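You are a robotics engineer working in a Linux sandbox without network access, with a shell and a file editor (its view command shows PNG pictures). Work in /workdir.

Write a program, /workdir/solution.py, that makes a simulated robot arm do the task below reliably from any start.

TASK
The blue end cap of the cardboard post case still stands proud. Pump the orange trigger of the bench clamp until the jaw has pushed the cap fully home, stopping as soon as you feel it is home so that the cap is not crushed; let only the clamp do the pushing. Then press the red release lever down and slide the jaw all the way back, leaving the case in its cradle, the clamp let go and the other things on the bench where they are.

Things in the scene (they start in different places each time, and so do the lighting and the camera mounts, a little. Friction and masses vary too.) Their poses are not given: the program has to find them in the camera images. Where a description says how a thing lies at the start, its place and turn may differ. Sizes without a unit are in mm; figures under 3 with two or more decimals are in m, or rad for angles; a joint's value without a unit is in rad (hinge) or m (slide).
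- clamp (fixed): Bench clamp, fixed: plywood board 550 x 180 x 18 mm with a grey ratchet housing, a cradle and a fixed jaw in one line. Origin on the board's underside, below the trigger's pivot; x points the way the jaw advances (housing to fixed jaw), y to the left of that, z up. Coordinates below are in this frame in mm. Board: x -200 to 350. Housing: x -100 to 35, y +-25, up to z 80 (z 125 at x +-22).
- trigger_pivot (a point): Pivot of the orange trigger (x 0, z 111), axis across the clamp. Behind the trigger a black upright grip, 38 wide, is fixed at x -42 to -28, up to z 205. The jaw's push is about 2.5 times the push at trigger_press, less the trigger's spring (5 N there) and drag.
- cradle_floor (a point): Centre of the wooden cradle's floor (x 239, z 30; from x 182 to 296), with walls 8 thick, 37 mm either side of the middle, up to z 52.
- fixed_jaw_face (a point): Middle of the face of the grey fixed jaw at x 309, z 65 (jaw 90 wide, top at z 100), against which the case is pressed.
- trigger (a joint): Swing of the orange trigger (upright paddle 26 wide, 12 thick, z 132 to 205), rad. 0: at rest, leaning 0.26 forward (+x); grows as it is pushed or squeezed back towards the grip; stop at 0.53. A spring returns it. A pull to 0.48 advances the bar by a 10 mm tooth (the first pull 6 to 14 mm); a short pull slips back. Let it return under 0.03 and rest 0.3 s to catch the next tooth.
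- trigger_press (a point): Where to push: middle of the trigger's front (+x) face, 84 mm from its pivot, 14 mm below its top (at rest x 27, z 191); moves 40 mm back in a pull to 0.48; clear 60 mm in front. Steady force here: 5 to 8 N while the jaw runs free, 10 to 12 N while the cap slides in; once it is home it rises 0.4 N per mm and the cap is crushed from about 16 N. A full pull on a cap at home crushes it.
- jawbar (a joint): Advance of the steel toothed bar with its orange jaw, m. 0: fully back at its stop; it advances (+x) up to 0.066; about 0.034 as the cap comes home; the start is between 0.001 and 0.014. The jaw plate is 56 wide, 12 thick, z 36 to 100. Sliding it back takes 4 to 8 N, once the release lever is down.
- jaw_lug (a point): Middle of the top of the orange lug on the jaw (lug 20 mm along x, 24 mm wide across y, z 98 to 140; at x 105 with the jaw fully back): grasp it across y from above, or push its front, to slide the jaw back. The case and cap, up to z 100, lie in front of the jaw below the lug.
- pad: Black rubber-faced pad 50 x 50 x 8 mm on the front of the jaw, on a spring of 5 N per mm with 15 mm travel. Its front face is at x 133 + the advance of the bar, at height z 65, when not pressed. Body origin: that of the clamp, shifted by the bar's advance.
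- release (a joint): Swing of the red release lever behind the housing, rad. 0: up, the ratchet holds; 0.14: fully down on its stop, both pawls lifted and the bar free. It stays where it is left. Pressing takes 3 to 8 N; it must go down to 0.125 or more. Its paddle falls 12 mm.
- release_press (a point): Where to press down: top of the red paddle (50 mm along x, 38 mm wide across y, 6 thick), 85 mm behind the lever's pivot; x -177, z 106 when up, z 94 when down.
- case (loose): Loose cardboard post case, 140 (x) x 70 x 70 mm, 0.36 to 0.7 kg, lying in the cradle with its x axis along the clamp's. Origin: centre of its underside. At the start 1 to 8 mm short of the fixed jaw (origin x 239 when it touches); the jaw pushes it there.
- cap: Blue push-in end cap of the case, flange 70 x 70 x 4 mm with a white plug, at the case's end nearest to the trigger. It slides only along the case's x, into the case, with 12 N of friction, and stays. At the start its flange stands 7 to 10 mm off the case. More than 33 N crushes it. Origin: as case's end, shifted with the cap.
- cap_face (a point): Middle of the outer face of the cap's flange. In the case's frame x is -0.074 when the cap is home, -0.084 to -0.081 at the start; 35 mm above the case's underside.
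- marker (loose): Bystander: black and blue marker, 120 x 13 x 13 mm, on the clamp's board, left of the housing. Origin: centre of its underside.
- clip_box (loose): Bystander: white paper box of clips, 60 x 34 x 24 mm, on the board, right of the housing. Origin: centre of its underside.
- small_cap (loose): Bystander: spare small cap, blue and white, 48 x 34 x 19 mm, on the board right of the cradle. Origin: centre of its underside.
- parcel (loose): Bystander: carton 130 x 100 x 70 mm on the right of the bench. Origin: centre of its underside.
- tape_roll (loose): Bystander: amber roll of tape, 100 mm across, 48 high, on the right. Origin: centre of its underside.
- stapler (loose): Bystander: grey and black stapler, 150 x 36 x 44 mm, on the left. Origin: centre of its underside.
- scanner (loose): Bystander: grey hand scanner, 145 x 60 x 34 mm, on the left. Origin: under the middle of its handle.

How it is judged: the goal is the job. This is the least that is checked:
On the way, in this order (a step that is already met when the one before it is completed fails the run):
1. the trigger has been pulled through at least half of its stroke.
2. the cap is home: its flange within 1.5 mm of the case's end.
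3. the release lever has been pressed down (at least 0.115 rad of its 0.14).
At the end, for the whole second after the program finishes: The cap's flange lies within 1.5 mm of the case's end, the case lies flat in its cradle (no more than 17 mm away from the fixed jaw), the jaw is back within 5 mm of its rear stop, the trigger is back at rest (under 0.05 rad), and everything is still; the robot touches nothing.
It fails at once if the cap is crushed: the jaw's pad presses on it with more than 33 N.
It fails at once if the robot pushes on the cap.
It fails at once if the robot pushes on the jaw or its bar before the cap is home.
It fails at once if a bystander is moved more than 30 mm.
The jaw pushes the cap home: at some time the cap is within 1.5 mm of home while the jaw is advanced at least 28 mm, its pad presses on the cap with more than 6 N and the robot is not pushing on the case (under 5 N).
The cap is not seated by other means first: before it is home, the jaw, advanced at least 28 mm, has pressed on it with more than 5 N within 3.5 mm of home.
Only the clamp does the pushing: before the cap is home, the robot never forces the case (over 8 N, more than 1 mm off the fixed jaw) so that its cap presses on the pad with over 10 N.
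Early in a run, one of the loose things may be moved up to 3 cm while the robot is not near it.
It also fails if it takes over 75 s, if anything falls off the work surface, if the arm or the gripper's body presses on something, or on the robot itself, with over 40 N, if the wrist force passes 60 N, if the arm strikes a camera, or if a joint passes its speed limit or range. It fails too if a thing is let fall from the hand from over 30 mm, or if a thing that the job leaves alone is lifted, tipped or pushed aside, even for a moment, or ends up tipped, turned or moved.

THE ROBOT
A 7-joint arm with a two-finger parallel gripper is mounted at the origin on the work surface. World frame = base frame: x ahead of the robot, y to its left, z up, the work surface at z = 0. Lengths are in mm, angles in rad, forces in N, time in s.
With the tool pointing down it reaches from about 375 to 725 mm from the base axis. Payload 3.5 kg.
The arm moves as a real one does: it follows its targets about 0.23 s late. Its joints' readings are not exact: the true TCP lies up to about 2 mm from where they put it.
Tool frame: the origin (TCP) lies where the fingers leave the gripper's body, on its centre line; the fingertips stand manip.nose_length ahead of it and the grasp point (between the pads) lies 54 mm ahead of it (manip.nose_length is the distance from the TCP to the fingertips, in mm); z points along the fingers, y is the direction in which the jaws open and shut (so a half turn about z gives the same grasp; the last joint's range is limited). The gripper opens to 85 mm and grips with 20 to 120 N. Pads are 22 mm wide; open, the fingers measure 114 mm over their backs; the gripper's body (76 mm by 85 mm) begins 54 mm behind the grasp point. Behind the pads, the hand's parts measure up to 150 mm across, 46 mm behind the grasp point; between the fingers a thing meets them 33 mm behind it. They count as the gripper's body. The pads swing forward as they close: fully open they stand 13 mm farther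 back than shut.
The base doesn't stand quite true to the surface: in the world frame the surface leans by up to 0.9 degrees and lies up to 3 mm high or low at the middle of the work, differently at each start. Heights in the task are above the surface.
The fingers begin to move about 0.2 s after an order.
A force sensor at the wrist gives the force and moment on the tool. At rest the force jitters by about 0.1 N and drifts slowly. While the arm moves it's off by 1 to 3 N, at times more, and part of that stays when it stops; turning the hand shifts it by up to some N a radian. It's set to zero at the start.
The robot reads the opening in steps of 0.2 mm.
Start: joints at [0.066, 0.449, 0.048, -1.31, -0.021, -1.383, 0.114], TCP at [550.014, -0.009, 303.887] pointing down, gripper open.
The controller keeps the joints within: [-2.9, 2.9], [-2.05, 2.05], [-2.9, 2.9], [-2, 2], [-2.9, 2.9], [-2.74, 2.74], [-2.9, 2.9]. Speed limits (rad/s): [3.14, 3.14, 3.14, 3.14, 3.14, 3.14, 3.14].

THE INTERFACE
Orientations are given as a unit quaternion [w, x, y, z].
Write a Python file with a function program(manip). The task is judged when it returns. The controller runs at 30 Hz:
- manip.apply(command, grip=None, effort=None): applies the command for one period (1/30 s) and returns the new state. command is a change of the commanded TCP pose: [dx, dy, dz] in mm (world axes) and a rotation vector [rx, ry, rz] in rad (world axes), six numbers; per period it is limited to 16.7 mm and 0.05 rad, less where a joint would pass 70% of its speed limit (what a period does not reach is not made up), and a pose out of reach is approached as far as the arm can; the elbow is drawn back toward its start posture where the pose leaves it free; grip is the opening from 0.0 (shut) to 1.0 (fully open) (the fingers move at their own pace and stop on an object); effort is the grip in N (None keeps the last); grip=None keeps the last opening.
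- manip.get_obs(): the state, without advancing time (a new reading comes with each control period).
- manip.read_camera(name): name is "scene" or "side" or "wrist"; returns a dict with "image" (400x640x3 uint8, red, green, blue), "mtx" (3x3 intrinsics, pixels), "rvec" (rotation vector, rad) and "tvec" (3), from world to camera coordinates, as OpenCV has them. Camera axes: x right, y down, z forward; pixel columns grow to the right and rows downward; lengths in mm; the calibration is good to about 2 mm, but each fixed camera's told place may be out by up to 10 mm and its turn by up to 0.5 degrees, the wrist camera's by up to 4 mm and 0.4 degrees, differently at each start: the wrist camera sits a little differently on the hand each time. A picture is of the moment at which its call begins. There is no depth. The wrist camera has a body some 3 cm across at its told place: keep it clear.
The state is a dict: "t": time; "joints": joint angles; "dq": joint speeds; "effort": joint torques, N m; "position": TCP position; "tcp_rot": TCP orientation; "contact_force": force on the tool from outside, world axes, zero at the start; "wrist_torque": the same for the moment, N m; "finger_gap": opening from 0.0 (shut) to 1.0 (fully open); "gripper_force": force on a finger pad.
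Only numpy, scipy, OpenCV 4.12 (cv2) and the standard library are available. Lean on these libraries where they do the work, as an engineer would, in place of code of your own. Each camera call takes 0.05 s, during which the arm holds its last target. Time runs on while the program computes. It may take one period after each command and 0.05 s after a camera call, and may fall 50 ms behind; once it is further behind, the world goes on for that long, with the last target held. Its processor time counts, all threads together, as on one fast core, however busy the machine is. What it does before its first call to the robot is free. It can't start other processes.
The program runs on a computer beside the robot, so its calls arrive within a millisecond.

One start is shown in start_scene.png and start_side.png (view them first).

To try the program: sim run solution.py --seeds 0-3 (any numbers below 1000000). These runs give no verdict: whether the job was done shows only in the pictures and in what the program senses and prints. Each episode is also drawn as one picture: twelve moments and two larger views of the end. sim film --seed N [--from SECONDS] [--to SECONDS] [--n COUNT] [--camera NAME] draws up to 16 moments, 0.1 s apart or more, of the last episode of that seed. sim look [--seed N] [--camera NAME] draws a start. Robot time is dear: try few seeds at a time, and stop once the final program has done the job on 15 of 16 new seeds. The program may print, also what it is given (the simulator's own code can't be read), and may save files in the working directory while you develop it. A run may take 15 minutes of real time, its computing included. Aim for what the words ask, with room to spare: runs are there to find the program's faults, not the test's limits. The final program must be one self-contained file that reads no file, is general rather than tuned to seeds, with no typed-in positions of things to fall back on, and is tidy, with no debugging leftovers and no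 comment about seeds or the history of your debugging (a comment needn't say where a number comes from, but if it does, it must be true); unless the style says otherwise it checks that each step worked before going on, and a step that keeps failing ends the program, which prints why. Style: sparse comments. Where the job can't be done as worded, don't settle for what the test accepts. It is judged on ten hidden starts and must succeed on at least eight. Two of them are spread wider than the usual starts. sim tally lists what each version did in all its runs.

View /workdir/start_scene.png

View /workdir/start_side.png

```bash
cd /workdir; ls -la; sim --help; sim run --help; sim look --help; sim film --help; nproc; python3 -c "import cv2,scipy,numpy;print(cv2.__version__,scipy.__version__,numpy.__version__)"
```

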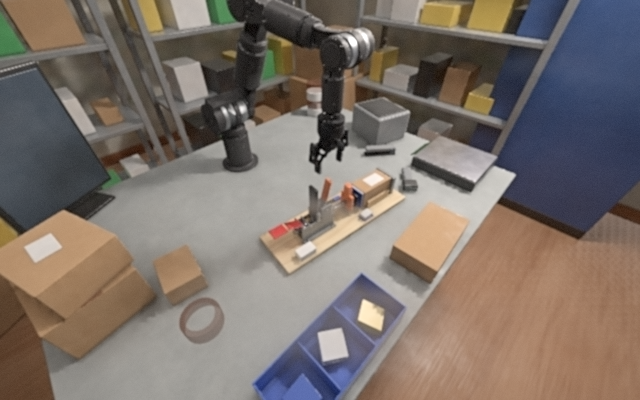

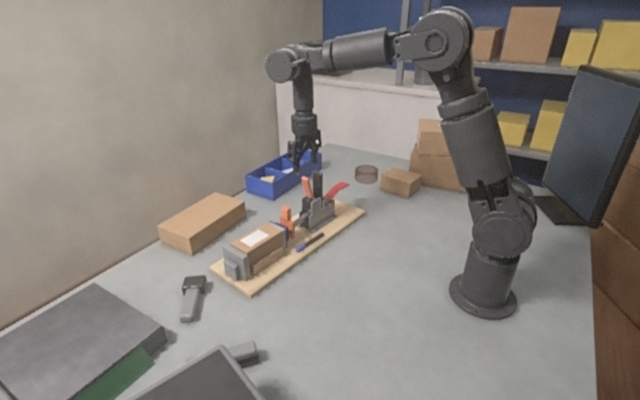

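```text
total 660
drwxr-xr-x  3 agent agent   4096 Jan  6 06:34 .
drwxr-xr-x 23 root  root    4096 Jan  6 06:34 ..
drwxr-xr-x  2 agent agent   4096 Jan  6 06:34 pics
-rw-r--r--  1 agent agent 345371 Jan  1  1970 start_scene.png
-rw-r--r--  1 agent agent 311684 Jan  1  1970 start_side.png
usage: sim [-h] {run,look,film,tally} ...

positional arguments:
  {run,look,film,tally}

options:
  -h, --help            show this help message and exit
usage: sim run [-h] [--seeds SEEDS] [--film] program

positional arguments:
  program

options:
  -h, --help     show this help message and exit
  --seeds SEEDS
  --film
usage: sim look [-h] [--seed SEED] [--camera CAMERA]

options:
  -h, --help       show this help message and exit
  --seed SEED
  --camera CAMERA
usage: sim film [-h] [--seed SEED] [--from START] [--to STOP] [--n N]
                [--camera CAMERA]

options:
  -h, --help       show this help message and exit
  --seed SEED
  --from START
  --to STOP
  --n N
  --camera CAMERA
4
4.12.0 1.16.1 2.3.5
```

```bash
cd /workdir; for s in 1 2 3; do for c in wrist scene side; do sim look --seed $s --camera $c; done; done; ls pics
```

```text
picture: /workdir/pics/look_1.png
picture: /workdir/pics/look_2.png
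picture: /workdir/pics/look_3.png
picture: /workdir/pics/look_4.png
picture: /workdir/pics/look_5.png
picture: /workdir/pics/look_6.png
picture: /workdir/pics/look_7.png
picture: /workdir/pics/look_8.png
picture: /workdir/pics/look_9.png
look_1.png
look_2.png
look_3.png
look_4.png
look_5.png
look_6.png
look_7.png
look_8.png
look_9.png
```

```bash
cd /workdir; python3 -c "
import cv2,numpy as np
im=[cv2.imread(f'pics/look_{i}.png') for i in range(1,10)]
print([i.shape for i in im])
cv2.imwrite('m.png',np.vstack([np.hstack(im[i*3:i*3+3]) for i in range(3)]))"
```

View /workdir/m.png

```text
[(400, 640, 3), (400, 640, 3), (400, 640, 3), (400, 640, 3), (400, 640, 3), (400, 640, 3), (400, 640, 3), (400, 640, 3), (400, 640, 3)]
```

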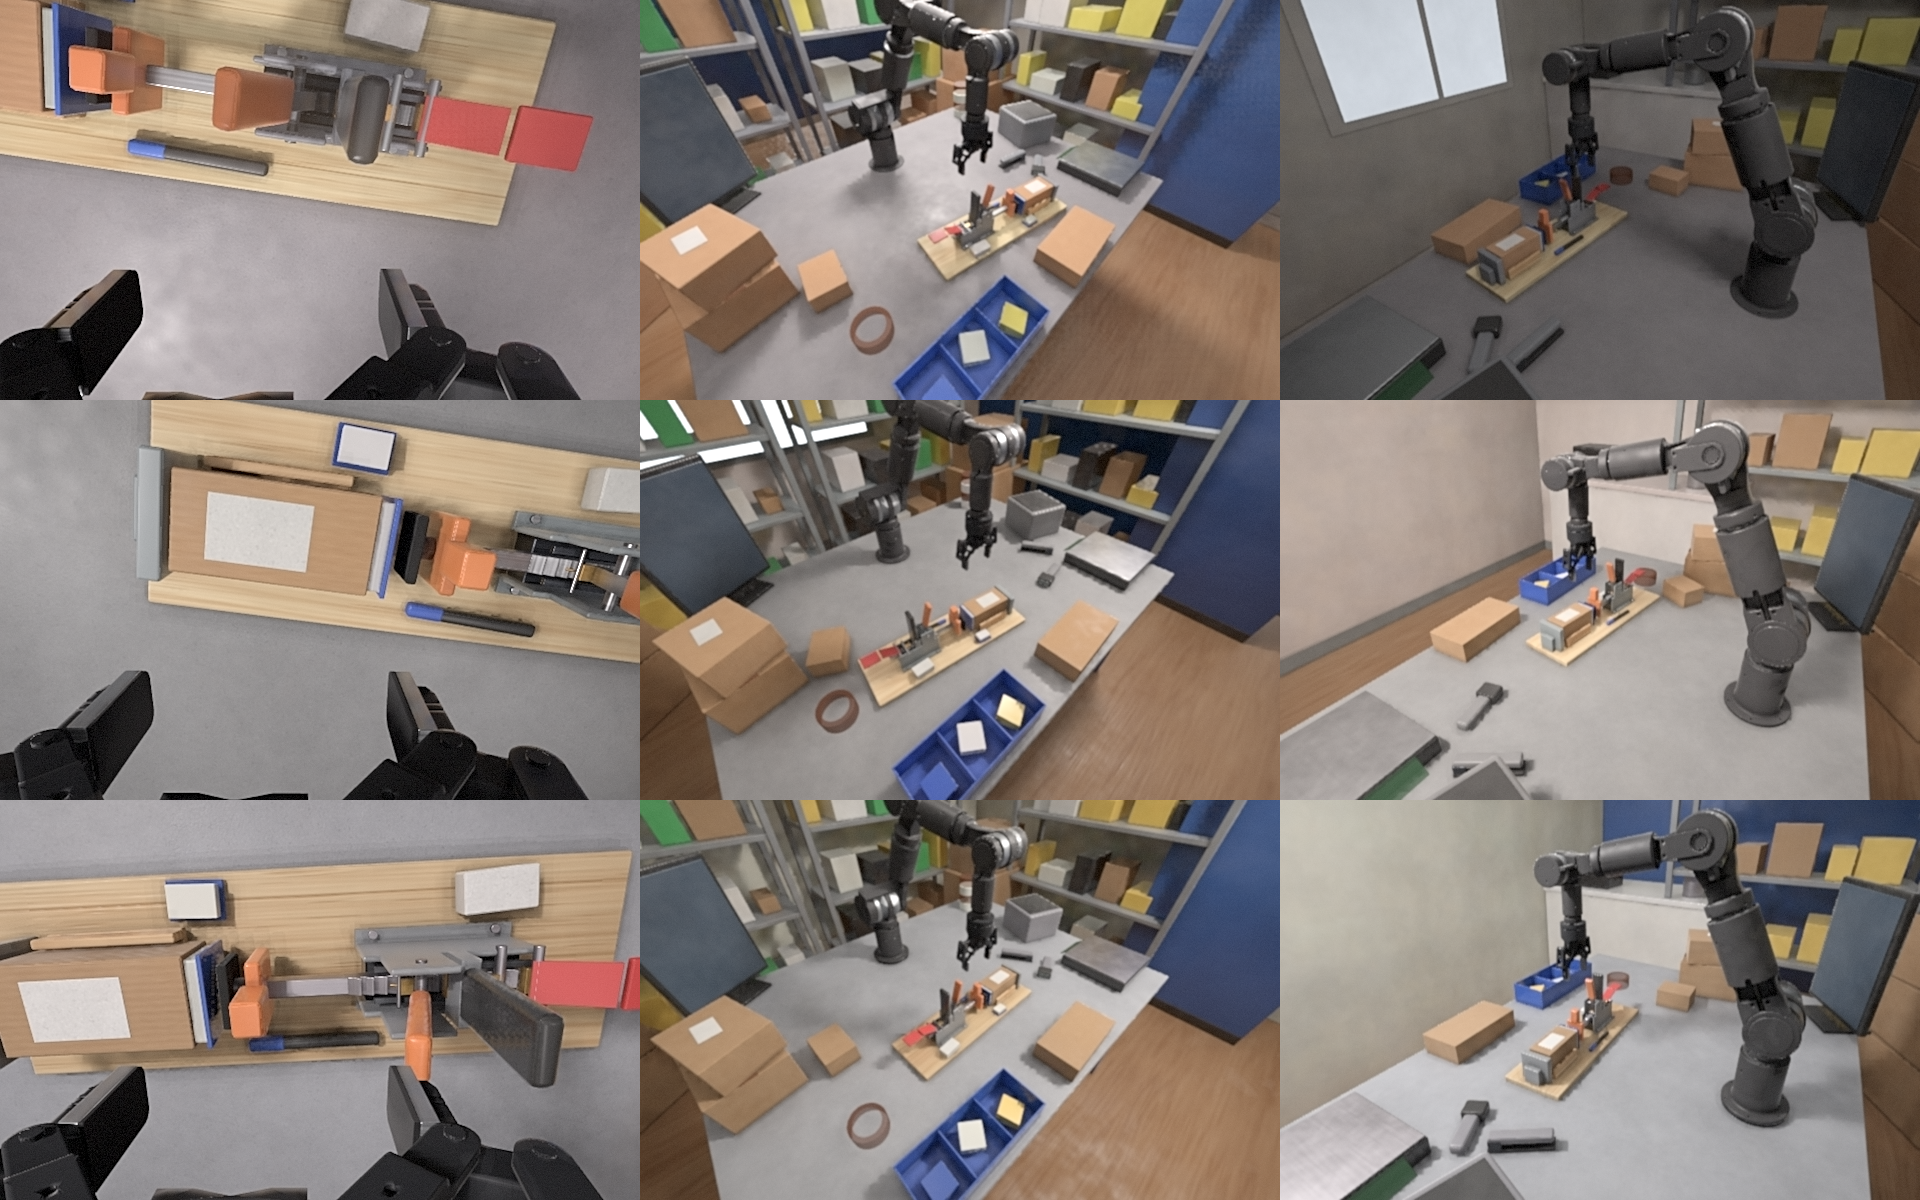

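```bash
cd /workdir; mkdir -p d; cat > probe.py <<'E'
import numpy as np, cv2, pickle, time
from scipy.spatial.transform import Rotation as Rot
def program(m):
    s=m.get_obs(); print(s, m.nose_length)
    q=s['tcp_rot']; R0=Rot.from_quat([*q[1:],q[0]]); P=np.array(s['position'],float); R=R0
    out=[]
    def snap(n):
        out.append((n,m.get_obs(),m.read_camera(n)))
    for n in ('scene','side','wrist'): snap(n)
    c=out[-1][2]; Rc=cv2.Rodrigues(np.array(c['rvec']))[0]; C=-Rc.T@np.ravel(c['tvec'])
    print(c['mtx'],R0.as_matrix().round(3),'cam in tool',R0.inv().apply(C-P),(R0.as_matrix().T@Rc.T).round(3))
    def go(p,r,T):
        nonlocal P,R
        n=int(T*30); d=np.array(p)-P; w=(r*R.inv()).as_rotvec(); f0=0
        for i in range(1,n+1):
            u=i/n; f=u*u*(3-2*u); m.apply([*(d*(f-f0)),*(w*(f-f0))],grip=0.0); f0=f
        P=np.array(p,float);R=r
        for i in range(15): s=m.apply([0]*6)
        print(s['t'],s['position'],s['joints'],s['contact_force'])
    go([520,0,470],R0,1.3); snap('wrist')
    go([520,0,380],R0,1); snap('wrist')
    pickle.dump(out,open(f'd/p{time.time():.0f}_{abs(hash(out[0][2]["image"].tobytes()))%1000}.pk','wb'))
E
sim run probe.py --seeds 1-3; ls d
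```

```text
seed 1: ran (4.85 s)
  peaks (forces smoothed over 0.04 s; joint_speed as a share of its limit): {'wrist_N': 0.52, 'joint_speed': 0.15}
  printed:
    {'t': 0.0, 'joints': array([ 0.06559987,  0.45127211,  0.05044891, -1.31235381, -0.01755297,
           -1.38398851,  0.11442562]), 'dq': array([-0.00079343, -0.00027174,  0.00074447,  0.00108082,  0.00057102,
            0.00062665,  0.00040489]), 'effort': array([-7.44544402e-02, -3.21616389e+01, -2.13224917e+00,  1.40369161e+01,
           -1.26340655e+00, -9.48418434e-02,  1.74141489e-02]), 'position': array([549.2178522 ,   1.5168951 , 301.38258781]), 'tcp_rot': array([-2.05396706e-03,  9.99993412e-01, -3.02001904e-05, -2.99273677e-03]), 'contact_force': array([0., 0., 0.]), 'wrist_torque': array([ 0.00355511, -0.00813394,  0.00240651]), 'gripper_force': 0.0, 'finger_gap': 0.9996955503512879} 72.6
    [[399.73926432   0.         316.93115934]
     [  0.         399.73926432 198.07153626]
     [  0.           0.           1.        ]] [[ 1.    -0.    -0.006]
     [-0.    -1.     0.004]
     [-0.006 -0.004 -1.   ]] cam in tool [ 70.00350366  18.19478685 -71.44070317] [[-0.001 -0.96  -0.279]
     [ 1.    -0.001 -0.001]
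     [ 0.    -0.279  0.96 ]]
    1.95 [520.81838321  -1.47243372 472.00656667] [ 0.04040509  0.37284712  0.10159575 -0.96005221 -0.03798455 -1.81094446
      0.12592817] [ 0.23123389  0.20694466 -0.22714403]
    3.5 [520.80613143  -1.51771023 382.95363924] [ 0.06210308  0.35340893  0.05672422 -1.23259071 -0.01971747 -1.55577436
      0.11557296] [-0.02489853  0.29351697  0.04575002]
seed 2: ran (4.85 s)
  peaks (forces smoothed over 0.04 s; joint_speed as a share of its limit): {'wrist_N': 0.55, 'joint_speed': 0.15}
  printed:
    {'t': 0.0, 'joints': array([ 0.06850419,  0.45129023,  0.05047352, -1.31237312, -0.0175822 ,
           -1.38079833,  0.1145615 ]), 'dq': array([ 0.0015343 ,  0.00024034,  0.00089107, -0.00017655,  0.00082754,
            0.00098366,  0.00023203]), 'effort': array([-4.38855327e-01, -3.27067416e+01, -2.34453283e+00,  1.39911150e+01,
           -1.26880462e+00, -2.35081257e-02,  1.12901351e-03]), 'position': array([549.99473957,   3.208803  , 301.36303503]), 'tcp_rot': array([-0.0022233 ,  0.99999558,  0.00136424, -0.00142883]), 'contact_force': array([0., 0., 0.]), 'wrist_torque': array([ 0.00089534,  0.00467106, -0.00254404]), 'gripper_force': 0.0, 'finger_gap': 0.9996955503512879} 72.6
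    [[399.73926432   0.         316.93115934]
     [  0.         399.73926432 198.07153626]
     [  0.           0.           1.        ]] [[ 1.     0.003 -0.003]
     [ 0.003 -1.     0.004]
     [-0.003 -0.004 -1.   ]] cam in tool [ 70.00445375  18.22625376 -71.44068568] [[-0.001 -0.96  -0.279]
     [ 1.    -0.001 -0.001]
     [ 0.    -0.279  0.96 ]]
    1.95 [520.11282523  -3.22319334 472.01677526] [ 0.0377503   0.37088772  0.100281   -0.96288469 -0.03728732 -1.80974877
      0.12245391] [-0.29016802 -0.34708772 -0.15721919]
    3.5 [520.02906137  -3.22264394 382.98148793] [ 0.05956     0.35161176  0.05573471 -1.23507039 -0.0192818  -1.55504839
      0.11217027] [ 0.09437905 -0.28359532  0.28346542]
seed 3: ran (4.85 s)
  peaks (forces smoothed over 0.04 s; joint_speed as a share of its limit): {'wrist_N': 0.52, 'joint_speed': 0.15}
  printed:
    {'t': 0.0, 'joints': array([ 0.06502814,  0.45130259,  0.05046746, -1.31239037, -0.01754863,
           -1.38079943,  0.11449669]), 'dq': array([ 7.86141040e-05,  1.69099286e-04, -1.79919325e-04, -7.93398569e-04,
            5.26353145e-05,  4.18926359e-05, -5.29397259e-05]), 'effort': array([-1.54951534e-01, -3.30814075e+01, -2.30298700e+00,  1.39475747e+01,
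           -1.27289558e+00, -4.13835336e-02,  2.08308050e-02]), 'position': array([549.99581664,   1.30173757, 301.34844501]), 'tcp_rot': array([-2.23946662e-03,  9.99996393e-01, -3.47133450e-04, -1.44196779e-03]), 'contact_force': array([0., 0., 0.]), 'wrist_torque': array([-0.00236608, -0.00328928, -0.00502989]), 'gripper_force': 0.0, 'finger_gap': 0.9996955503512879} 72.6
    [[399.73926432   0.         316.93115934]
     [  0.         399.73926432 198.07153626]
     [  0.           0.           1.        ]] [[ 1.    -0.001 -0.003]
     [-0.001 -1.     0.004]
     [-0.003 -0.004 -1.   ]] cam in tool [ 70.00379833  18.19381591 -71.44020413] [[-0.001 -0.96  -0.279]
     [ 1.    -0.001 -0.001]
     [ 0.    -0.279  0.96 ]]
    1.95 [520.11447582  -1.30539083 472.02346729] [ 0.04108429  0.37077867  0.10085921 -0.9630002  -0.03748763 -1.80977998
      0.12626542] [ 0.08943268 -0.39207608 -0.12734646]
    3.5 [520.02581415  -1.31542761 383.00700268] [ 0.06300858  0.35150758  0.056056   -1.23513258 -0.01938867 -1.55507841
      0.11591867] [-0.19764383 -0.1000759  -0.14891231]
seed 1 drawn, picture: /workdir/pics/film_3_1.png
seed 2 drawn, picture: /workdir/pics/film_3_2.png
seed 3 drawn, picture: /workdir/pics/film_3_3.png
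3 run
p1799217359_206.pk
p1799217359_773.pk
p1799217359_891.pk
```

```bash
cd /workdir; python3 -c "
import cv2,numpy as np,pickle,glob
rows=[]
for f in sorted(glob.glob('d/p*.pk')):
    o=pickle.load(open(f,'rb'))
    rows.append(np.hstack([c['image'][...,::-1] for n,s,c in o[2:]]))
    for n,s,c in o[:2]:
        R=cv2.Rodrigues(np.array(c['rvec']))[0];print(n,-R.T@np.ravel(c['tvec']),c['mtx'].ravel(),c.keys())
cv2.imwrite('m.png',np.vstack(rows))"
```

View /workdir/m.png

```text
scene [ 998.2747306  -499.15892132  697.39488882] [266.77495363   0.         314.90555034   0.         266.77495363
 197.07837782   0.           0.           1.        ] dict_keys(['image', 'mtx', 'rvec', 'tvec'])
side [ 10.55552353 829.9042869  683.66806047] [363.81796843   0.         318.43641892   0.         363.81796843
 199.10715341   0.           0.           1.        ] dict_keys(['image', 'mtx', 'rvec', 'tvec'])
scene [1001.16887345 -477.65572264  723.3756585 ] [266.77495363   0.         314.90555034   0.         266.77495363
 197.07837782   0.           0.           1.        ] dict_keys(['image', 'mtx', 'rvec', 'tvec'])
side [ -2.37620479 828.41322523 707.8756726 ] [363.81796843   0.         318.43641892   0.         363.81796843
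 199.10715341   0.           0.           1.        ] dict_keys(['image', 'mtx', 'rvec', 'tvec'])
scene [ 992.74498674 -487.79670612  731.65736489] [266.77495363   0.         314.90555034   0.         266.77495363
 197.07837782   0.           0.           1.        ] dict_keys(['image', 'mtx', 'rvec', 'tvec'])
side [-27.98843477 840.26054889 659.39202006] [363.81796843   0.         318.43641892   0.         363.81796843
 199.10715341   0.           0.           1.        ] dict_keys(['image', 'mtx', 'rvec', 'tvec'])
```

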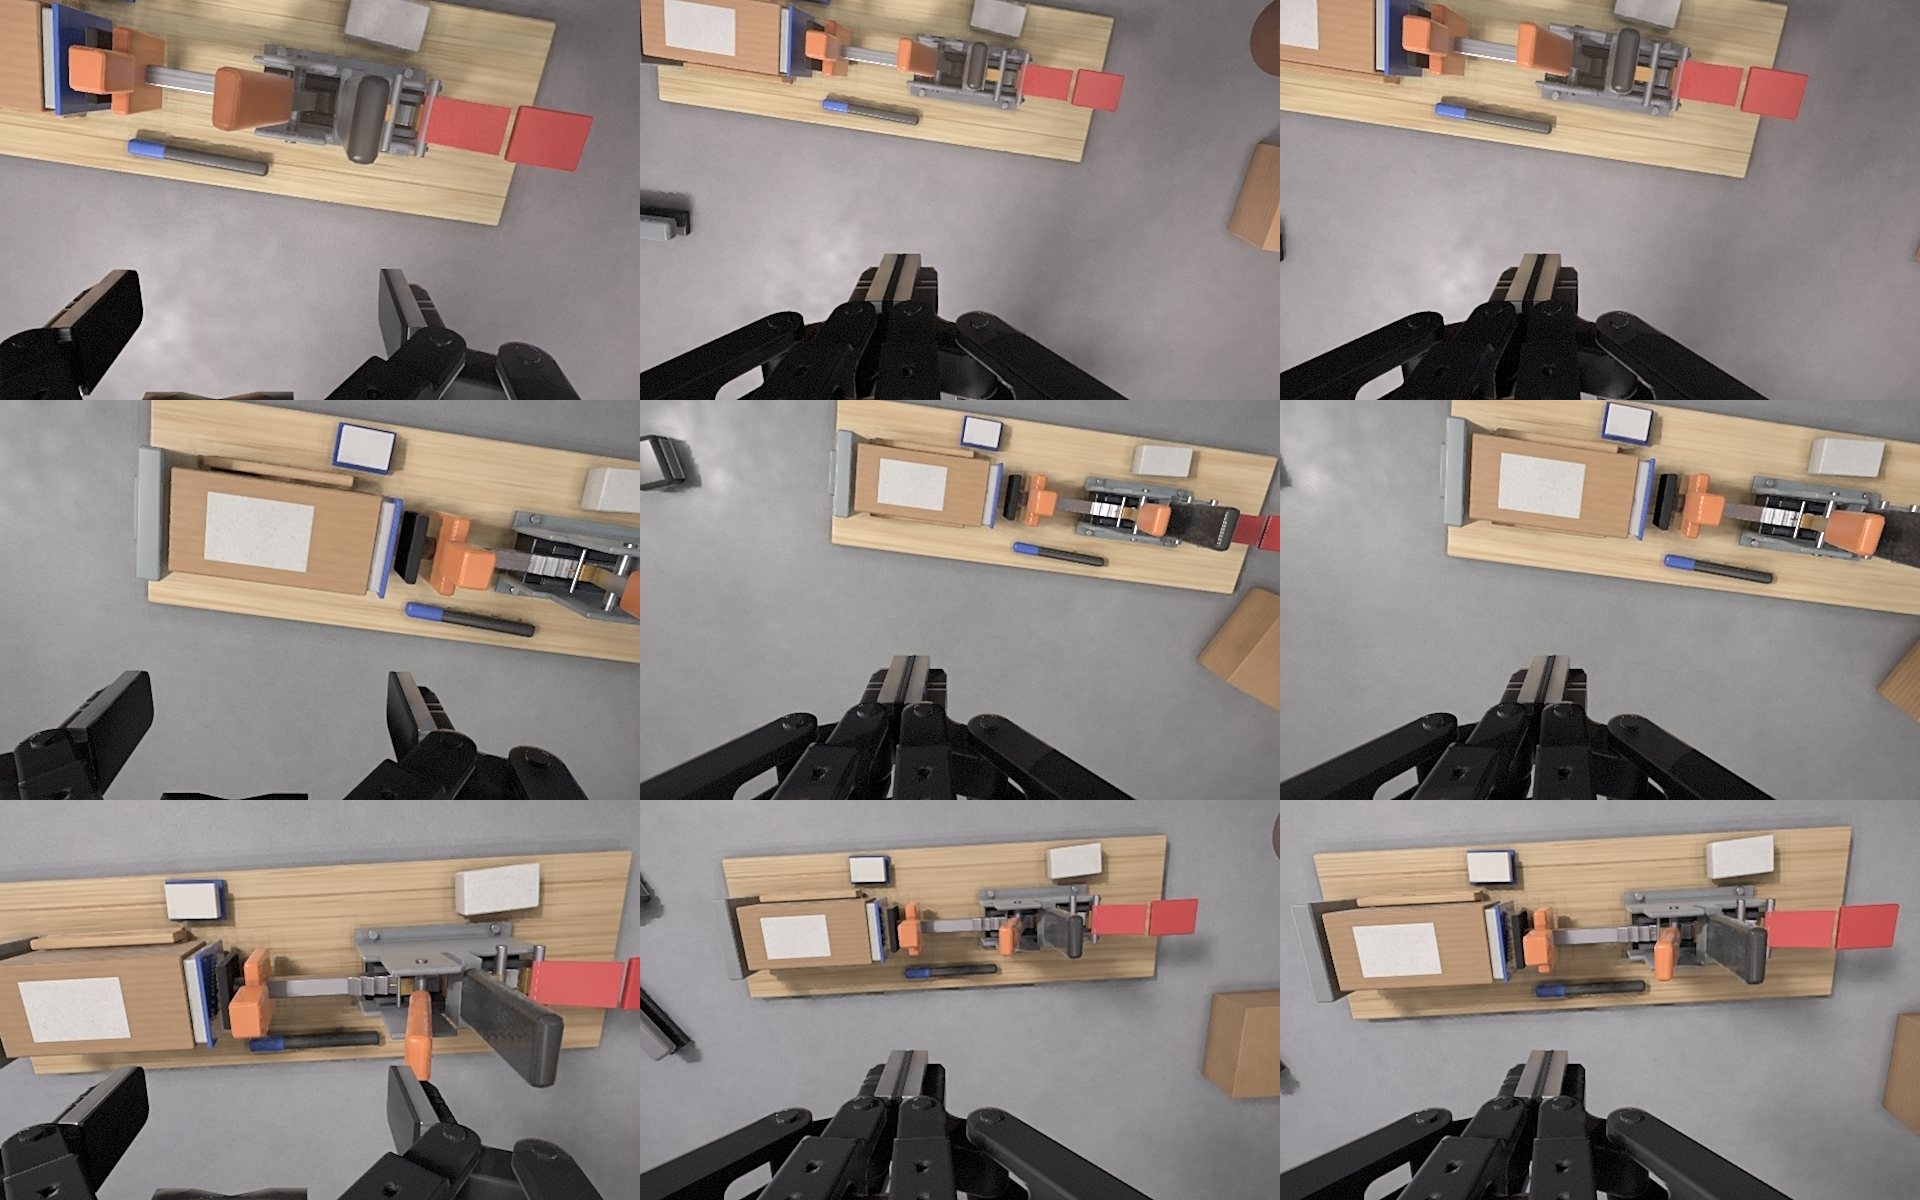

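```bash
cd /workdir; cat > vis.py <<'E'
import cv2
import numpy as np
from scipy.optimize import least_squares
from scipy.spatial.transform import Rotation as Rot


class Failure(Exception):
    pass


class Frame:
    """Pose of the clamp in the world."""

    def __init__(self, x, y, z, yaw, roll=0.0, pitch=0.0):
        self.params = np.array([x, y, z, yaw, roll, pitch])
        self.origin = self.params[:3]
        self.rot = Rot.from_euler("ZXY", self.params[3:])

    def to_world(self, points):
        return self.rot.apply(points) + self.origin

    def to_local(self, points):
        return self.rot.inv().apply(points - self.origin)


class View:
    """One picture, as colour maps that depend little on the lighting."""

    def __init__(self, shot):
        self.mtx = np.asarray(shot["mtx"], float)
        self.rot = Rot.from_rotvec(np.ravel(shot["rvec"]))
        self.tvec = np.ravel(shot["tvec"])
        self.centre = -self.rot.inv().apply(self.tvec)
        self.rgb = shot["image"].astype(np.float32)
        r, g, b = cv2.split(self.rgb)
        total = r + g + b + 30
        self.warm = (r - b) / total
        self.red = (r - g - 2 * np.abs(g - b)) / total
        self.orange = (r - g) / total

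    def project(self, points):
        p = (self.rot.apply(np.reshape(points, (-1, 3))) + self.tvec) @ self.mtx.T
        return (p[:, :2] / p[:, 2:]).reshape(*np.shape(points)[:-1], 2)

    def on_plane(self, pixel, z):
        ray = self.rot.inv().apply(np.linalg.solve(self.mtx, [*pixel, 1.0]))
        return self.centre + ray * (z - self.centre[2]) / ray[2]

    def sample(self, channel, points):
        uv = self.project(points).astype(np.float32)
        return cv2.remap(channel, uv, None, cv2.INTER_LINEAR, borderValue=(np.nan,) * 3)


def box_points(xs, ys, z):
    return np.array([(x, y, z) for x in xs for y in ys], float)


def rough_pose(views):
    """Try each red blob as the release lever, with every heading, against the clamp's colours."""
    lever = box_points((-190, -175, -160), (-8, 8), 106)
    orange = np.array([(17, 0, 180), (10, 0, 155), (112, 0, 130), (112, 0, 110)], float)
    board = box_points(np.linspace(-180, 330, 10), (-75, 75), 18)
    bench = np.vstack([box_points(np.linspace(-180, 330, 10), (-125, 125), 0)])
    yaws = np.radians(np.arange(0, 360, 2))
    turns = Rot.from_euler("z", yaws).as_matrix()
    shifts = box_points((-185, -170, -155, -140, -125), (-10, 0, 10), 0)
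    best = (-np.inf, None)
    for view in views:
        count, _, stats, centres = cv2.connectedComponentsWithStats((view.red > 0.12).astype(np.uint8))
        for i in 1 + np.argsort(-stats[1:, cv2.CC_STAT_AREA])[:4]:
            spot = view.on_plane(centres[i], 100) * (1, 1, 0)
            if not 250 < np.linalg.norm(spot) < 950:
                continue
            origins = spot - np.einsum("aij,sj->asi", turns, shifts)

            def level(name, points, full):
                world = origins[:, :, None] + np.einsum("aij,pj->api", turns, points)[:, None]
                world = world.reshape(-1, len(points), 3)
                seen = [np.nan_to_num(v.sample(getattr(v, name), world)) for v in views]
                return np.clip(np.array(seen) / full, 0, 1).mean(axis=(0, 2))

            score = (level("red", lever, 0.15) + level("orange", orange, 0.2)
                     + level("warm", board, 0.1) - level("warm", bench, 0.1))
            k = score.argmax()
            if score[k] > best[0]:
                best = (score[k], Frame(*origins.reshape(-1, 3)[k], yaws[k // len(shifts)]))
    return best


def rectangle(x0, x1, half, z, step):
    """Points on a level rectangle's outline, with their outward normals."""
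    xs = np.arange(x0 + 6, x1 - 5, step)
    ys = np.arange(-half + 6, half - 5, step)
    rows = [(x, s * half, z, 0, s, 0) for x in xs for s in (-1, 1)]
    rows += [(x, y, z, s, 0, 0) for y in ys for x, s in ((x0, -1), (x1, 1))]
    return np.array(rows, float)


OUTLINES = (("warm", rectangle(-200, 350, 90, 18, 8), 0.03), ("red", rectangle(-202, -152, 19, 106, 4), 0.06))


def fit_pose(view, frame):
    """Fit the outlines of the board and of the red paddle to the colour edges near them."""
    for reach in (30, 12, 5, 3):
        offsets = np.linspace(-reach, reach, 4 * reach + 1)
        model, normals, pixels = [], [], []
        for name, outline, contrast in OUTLINES:
            lines = outline[:, None, :3] + offsets[:, None] * outline[:, None, 3:]
            world = frame.to_world(lines.reshape(-1, 3)).reshape(lines.shape)
            profile = view.sample(getattr(view, name), world)
            drop = np.nan_to_num(profile[:, :-6] - profile[:, 6:])
            drop = cv2.GaussianBlur(drop, (7, 1), 1.5)
            peak = drop.argmax(axis=1)
            good = np.flatnonzero(drop.max(axis=1) > contrast)
            model.append(outline[good, :3])
            normals.append(outline[good, 3:])
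            pixels.append(view.project(world[good, peak[good] + 3]))
        model, normals, pixels = map(np.vstack, (model, normals, pixels))
        along = view.project(frame.to_world(model + np.cross(normals, (0, 0, 1)))) - view.project(frame.to_world(model))
        across = along[:, ::-1] * (1, -1) / np.linalg.norm(along, axis=1, keepdims=True)

        def misfit(p):
            return ((view.project(Frame(*p).to_world(model)) - pixels) * across).sum(axis=1)

        def cost(p):
            return np.r_[misfit(p), p[[2, 4, 5]] / (4, 0.008, 0.008)]

        free = [0, 1, 3] if reach > 10 else list(range(6))
        p = frame.params.copy()

        def f(q):
            p[free] = q
            return cost(p)
        p[free] = least_squares(f, p[free], loss="cauchy", f_scale=reach / 5, x_scale=np.array([1, 1, 1, .003, .003, .003])[free], max_nfev=15).x
        frame = Frame(*p)
    return frame, misfit(frame.params), pixels
E
cat > t1.py <<'E'
from vis import *
import pickle,glob,time
np.set_printoptions(precision=3,suppress=True)
rows=[]
for f in sorted(glob.glob('d/p*.pk')):
    o=pickle.load(open(f,'rb')); t=time.time()
    V=[View(c) for n,s,c in o]
    sc,fr=rough_pose(V[:2]); print(sc,fr.params,time.time()-t)
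    row=[]
    for v,(n,s,c) in list(zip(V,o))[2:]:
        t=time.time(); g,r,px=fit_pose(v,fr); print('  ',g.params,len(r),(abs(r)<1).sum(),np.median(abs(r)),time.time()-t)
        im=c['image'][...,::-1].copy()
        for p,e in zip(px,r): cv2.circle(im,tuple(np.round(p).astype(int)),1,(0,255,0) if abs(e)<1 else (255,0,255),-1)
        row.append(im)
    rows.append(np.hstack(row))
cv2.imwrite('m.png',np.vstack(rows))
E
python3 t1.py
```

View /workdir/m.png

```text
1.9874197 [607.457   0.693   0.      1.431   0.      0.   ] 0.07004261016845703
   [608.733   9.972   6.569   1.414   0.011  -0.016] 105 79 0.23590807339845327 0.0156705379486084
   [606.051   6.589   5.641   1.427   0.01    0.03 ] 119 102 0.28807661407431584 0.015471696853637695
   [605.407   6.923  -0.32    1.421   0.031   0.   ] 95 93 0.12405694385223427 0.013371467590332031
2.055893 [ 562.778 -212.449    0.       1.466    0.       0.   ] 0.06069207191467285
   [ 553.505 -231.381   -0.575    1.437   -0.001   -0.013] 110 108 0.03844175993775251 0.014368534088134766
   [ 557.8   -207.484    7.441    1.44     0.      -0.009] 144 141 0.16425274292762976 0.014616012573242188
   [ 553.247 -235.402    2.754    1.438    0.      -0.011] 112 109 0.03616399616545382 0.012806415557861328
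2.4252937 [545.639 -92.219   0.      1.641   0.      0.   ] 0.03904557228088379
   [546.009 -83.466  -0.134   1.618  -0.015  -0.014] 140 127 0.15019524331703032 0.018279552459716797
   [546.788 -79.747   6.754   1.622  -0.011  -0.018] 191 158 0.3768829735657479 0.02039790153503418
   [545.809 -73.462   2.567   1.62   -0.017  -0.023] 184 150 0.2948211580540353 0.017409324645996094
```

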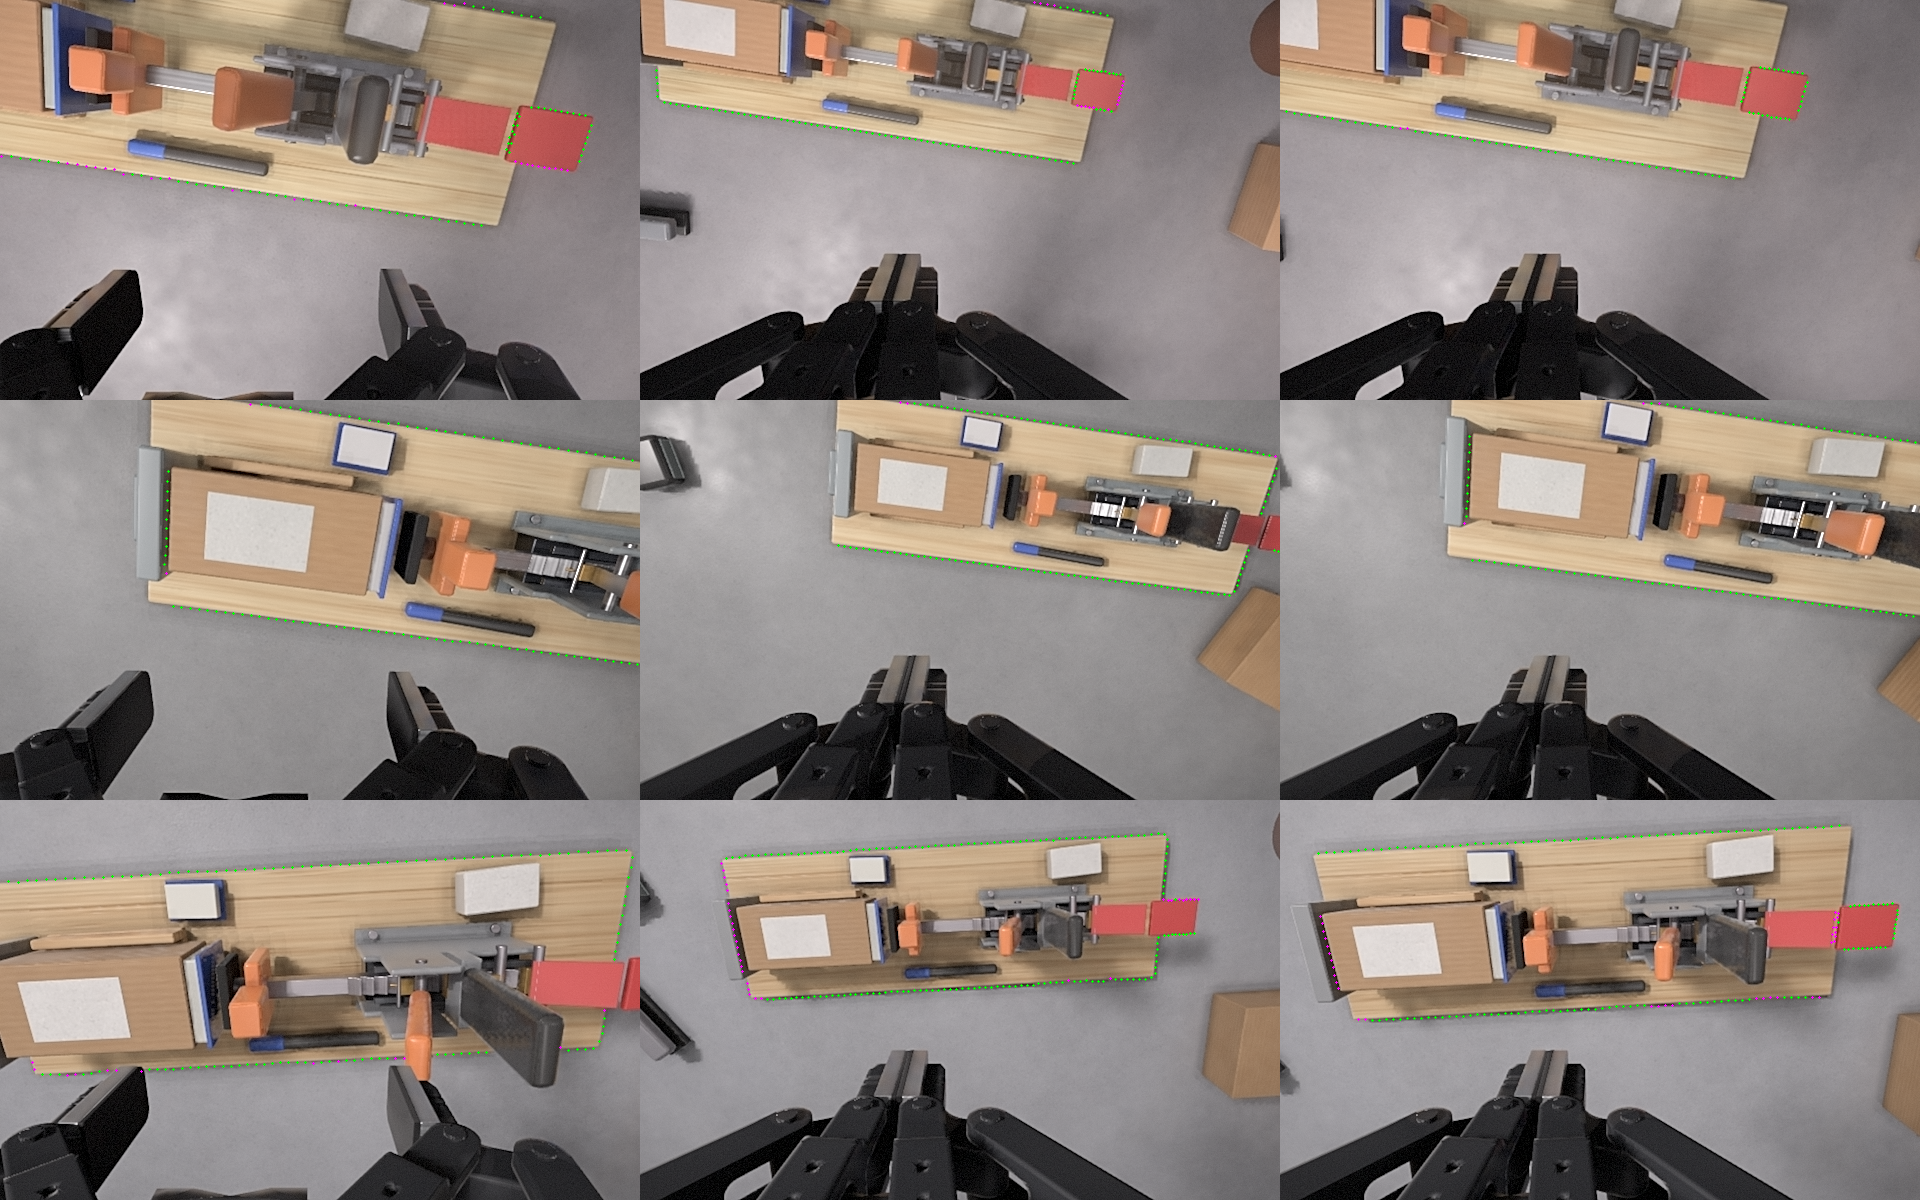

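```bash
cd /workdir; python3 - <<'E'
s=open('vis.py').read()
s=s.replace("def rectangle(x0, x1, half, z, step):","def rectangle(x0, x1, half, z, step, hidden=0):")
s=s.replace("    ys = np.arange(-half + 6, half - 5, step)\n","    ys = [y for y in np.arange(-half + 6, half - 5, 3) if abs(y) >= hidden]\n")
s=s.replace("rectangle(-200, 350, 90, 18, 8)","rectangle(-200, 350, 90, 18, 8, hidden=60)")
open('vis.py','w').write(s)
E
cat > arm.py <<'E'

RATE = 30


class Arm:
    def __init__(self, manip):
        self.manip = manip
        self.state = manip.get_obs()
        self.sync()

    @property
    def rot(self):
        return Rot.from_quat(self.state["tcp_rot"], scalar_first=True)

    @property
    def pos(self):
        return np.asarray(self.state["position"], float)

    def sync(self):
        self.target = (self.pos, self.rot)

    def step(self, pos, rot):
        turn = (rot * self.target[1].inv()).as_rotvec()
        self.state = self.manip.apply([*(pos - self.target[0]), *turn], grip=0.0, effort=60)
        self.target = (pos, rot)
        LOG.append((TAG[0],pos,self.state))

    def wait(self, seconds):
        for _ in range(round(seconds * RATE)):
            self.step(*self.target)

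    def move(self, pos, rot, speed=220):
        p0, r0 = self.target
        turn = (rot * r0.inv()).as_rotvec()
        seconds = max(np.linalg.norm(pos - p0) / speed, np.linalg.norm(turn) / 0.7, 0.1) + 0.25
        for u in np.linspace(0, 1, round(seconds * RATE) + 1)[1:]:
            f = u * u * (3 - 2 * u)
            self.step(p0 + f * (pos - p0), Rot.from_rotvec(f * turn) * r0)
E
cat > exp.py <<'E'
import pickle,time
LOG=[];TAG=[''];SH=[]
def program(m):
    try: run(m)
    finally: pickle.dump((LOG,SH),open(f'd/e{abs(hash(SH[0][1]["image"].tobytes()))%10000}.pk','wb'))
def run(m):
    np.set_printoptions(precision=3,suppress=True)
    def snap(n,fr=None):
        c=m.read_camera(n); SH.append((TAG[0],c,None if fr is None else fr.params)); return View(c)
    arm=Arm(m); w=snap('wrist')
    cam_rot=arm.rot.inv()*w.rot.inv(); cam_pos=arm.rot.inv().apply(w.centre-arm.pos)
    sc,fr=rough_pose([snap('scene'),snap('side')])
    def look(x,z):
        R=fr.rot*Rot.from_matrix(np.diag([-1,1,-1]))*cam_rot.inv()
        arm.move(fr.to_world([x,0,z])-R.apply(cam_pos),R); arm.wait(.5); arm.sync()
        return snap('wrist',fr)
    TAG[0]='over'; v=look(60,540); fr,r,_=fit_pose(v,fr); print(sc,fr.params,len(r),(abs(r)<1).sum())
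    TAG[0]='near'; look(160,400)
    down=Rot.from_matrix([[0,-1,0],[-1,0,0],[0,0,-1]])
    R=fr.rot*Rot.from_euler('y',.35)*down
    tip=np.array([0,7,m.nose_length])
    def tcp(x,z): return fr.to_world([x,0,z])-R.apply(tip)
    def zz(x): return 111+np.sqrt(84.2**2-min(x,27.4)**2)
    for k in range(4):
        TAG[0]='go'; arm.move(tcp(45,225),R); arm.move(tcp(40,zz(40)),R); arm.wait(.5)
        f0=arm.state['contact_force']; x=40; x0=None; stop=False
        TAG[0]=f'pull{k}'
        while True:
            x-=.5; arm.step(tcp(x,zz(x)),R)
            F=fr.rot.inv().apply(arm.state['contact_force']-f0)[0]
            xa=fr.to_local(arm.pos+arm.rot.apply(tip))[0]
            if x0 is None and F>2.5: x0=xa
            if F>14: stop=True;break
            if x<(27 if x0 is None else x0)-43: break
        arm.wait(.5); print(k,x0,xa,F,arm.state['t'])
        snap('wrist',fr)
        TAG[0]=f'back{k}'; arm.move(tcp(42,zz(42)),R,speed=60); arm.wait(.3)
        TAG[0]='near'; arm.move(tcp(55,230),R); look(160,400)
        if stop: break
E
cat vis.py arm.py exp.py > e1.py; sim run e1.py --seeds 1-3; ls d
```

```text
seed 1: ran (35.62 s)
  peaks (forces smoothed over 0.04 s; joint_speed as a share of its limit): {'wrist_N': 23.09, 'joint_speed': 0.25}
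  printed:
    1.9742265 [607.979   4.444   4.902   1.415   0.008   0.031] 142 114
    0 13.439129395914248 -26.794973763966937 5.559197934659513 10.3167
    1 13.61722888389958 -24.520483361721425 9.847004601597055 20.95
    2 13.55926268680746 -10.643683497618804 14.402657016420784 30.8167
seed 2: ran (44.22 s)
  peaks (forces smoothed over 0.04 s; joint_speed as a share of its limit): {'wrist_N': 22.24, 'joint_speed': 0.18}
  printed:
    2.0555902 [ 558.945 -210.595    3.583    1.433    0.003    0.022] 182 119
    0 21.56637019582866 -17.461316979409556 6.314889059558206 9.8833
    1 21.481799783009713 -17.859766548046583 6.5909749814728915 19.85
    2 17.652328114143653 -20.00579022369825 9.945048978640164 30.0833
    3 17.647642289024247 -6.126234539929594 14.038354004879867 39.5167
seed 3: ran (32.38 s)
  peaks (forces smoothed over 0.04 s; joint_speed as a share of its limit): {'wrist_N': 17.81, 'joint_speed': 0.17}
  printed:
    2.423922 [546.027 -81.338   2.116   1.618  -0.016   0.002] 182 128
    0 26.59909818449199 -10.35912054991481 6.808161826847641 9.3833
    1 26.571781218622803 -11.413991919928137 10.612892787610118 18.9167
    2 26.541480370223837 0.37749201558746714 14.131171496507754 27.7833
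seed 1 drawn, picture: /workdir/pics/film_6_1.png
seed 2 drawn, picture: /workdir/pics/film_6_2.png
seed 3 drawn, picture: /workdir/pics/film_6_3.png
3 run
e6557.pk
e8612.pk
e9401.pk
p1799217359_206.pk
p1799217359_773.pk
p1799217359_891.pk
```

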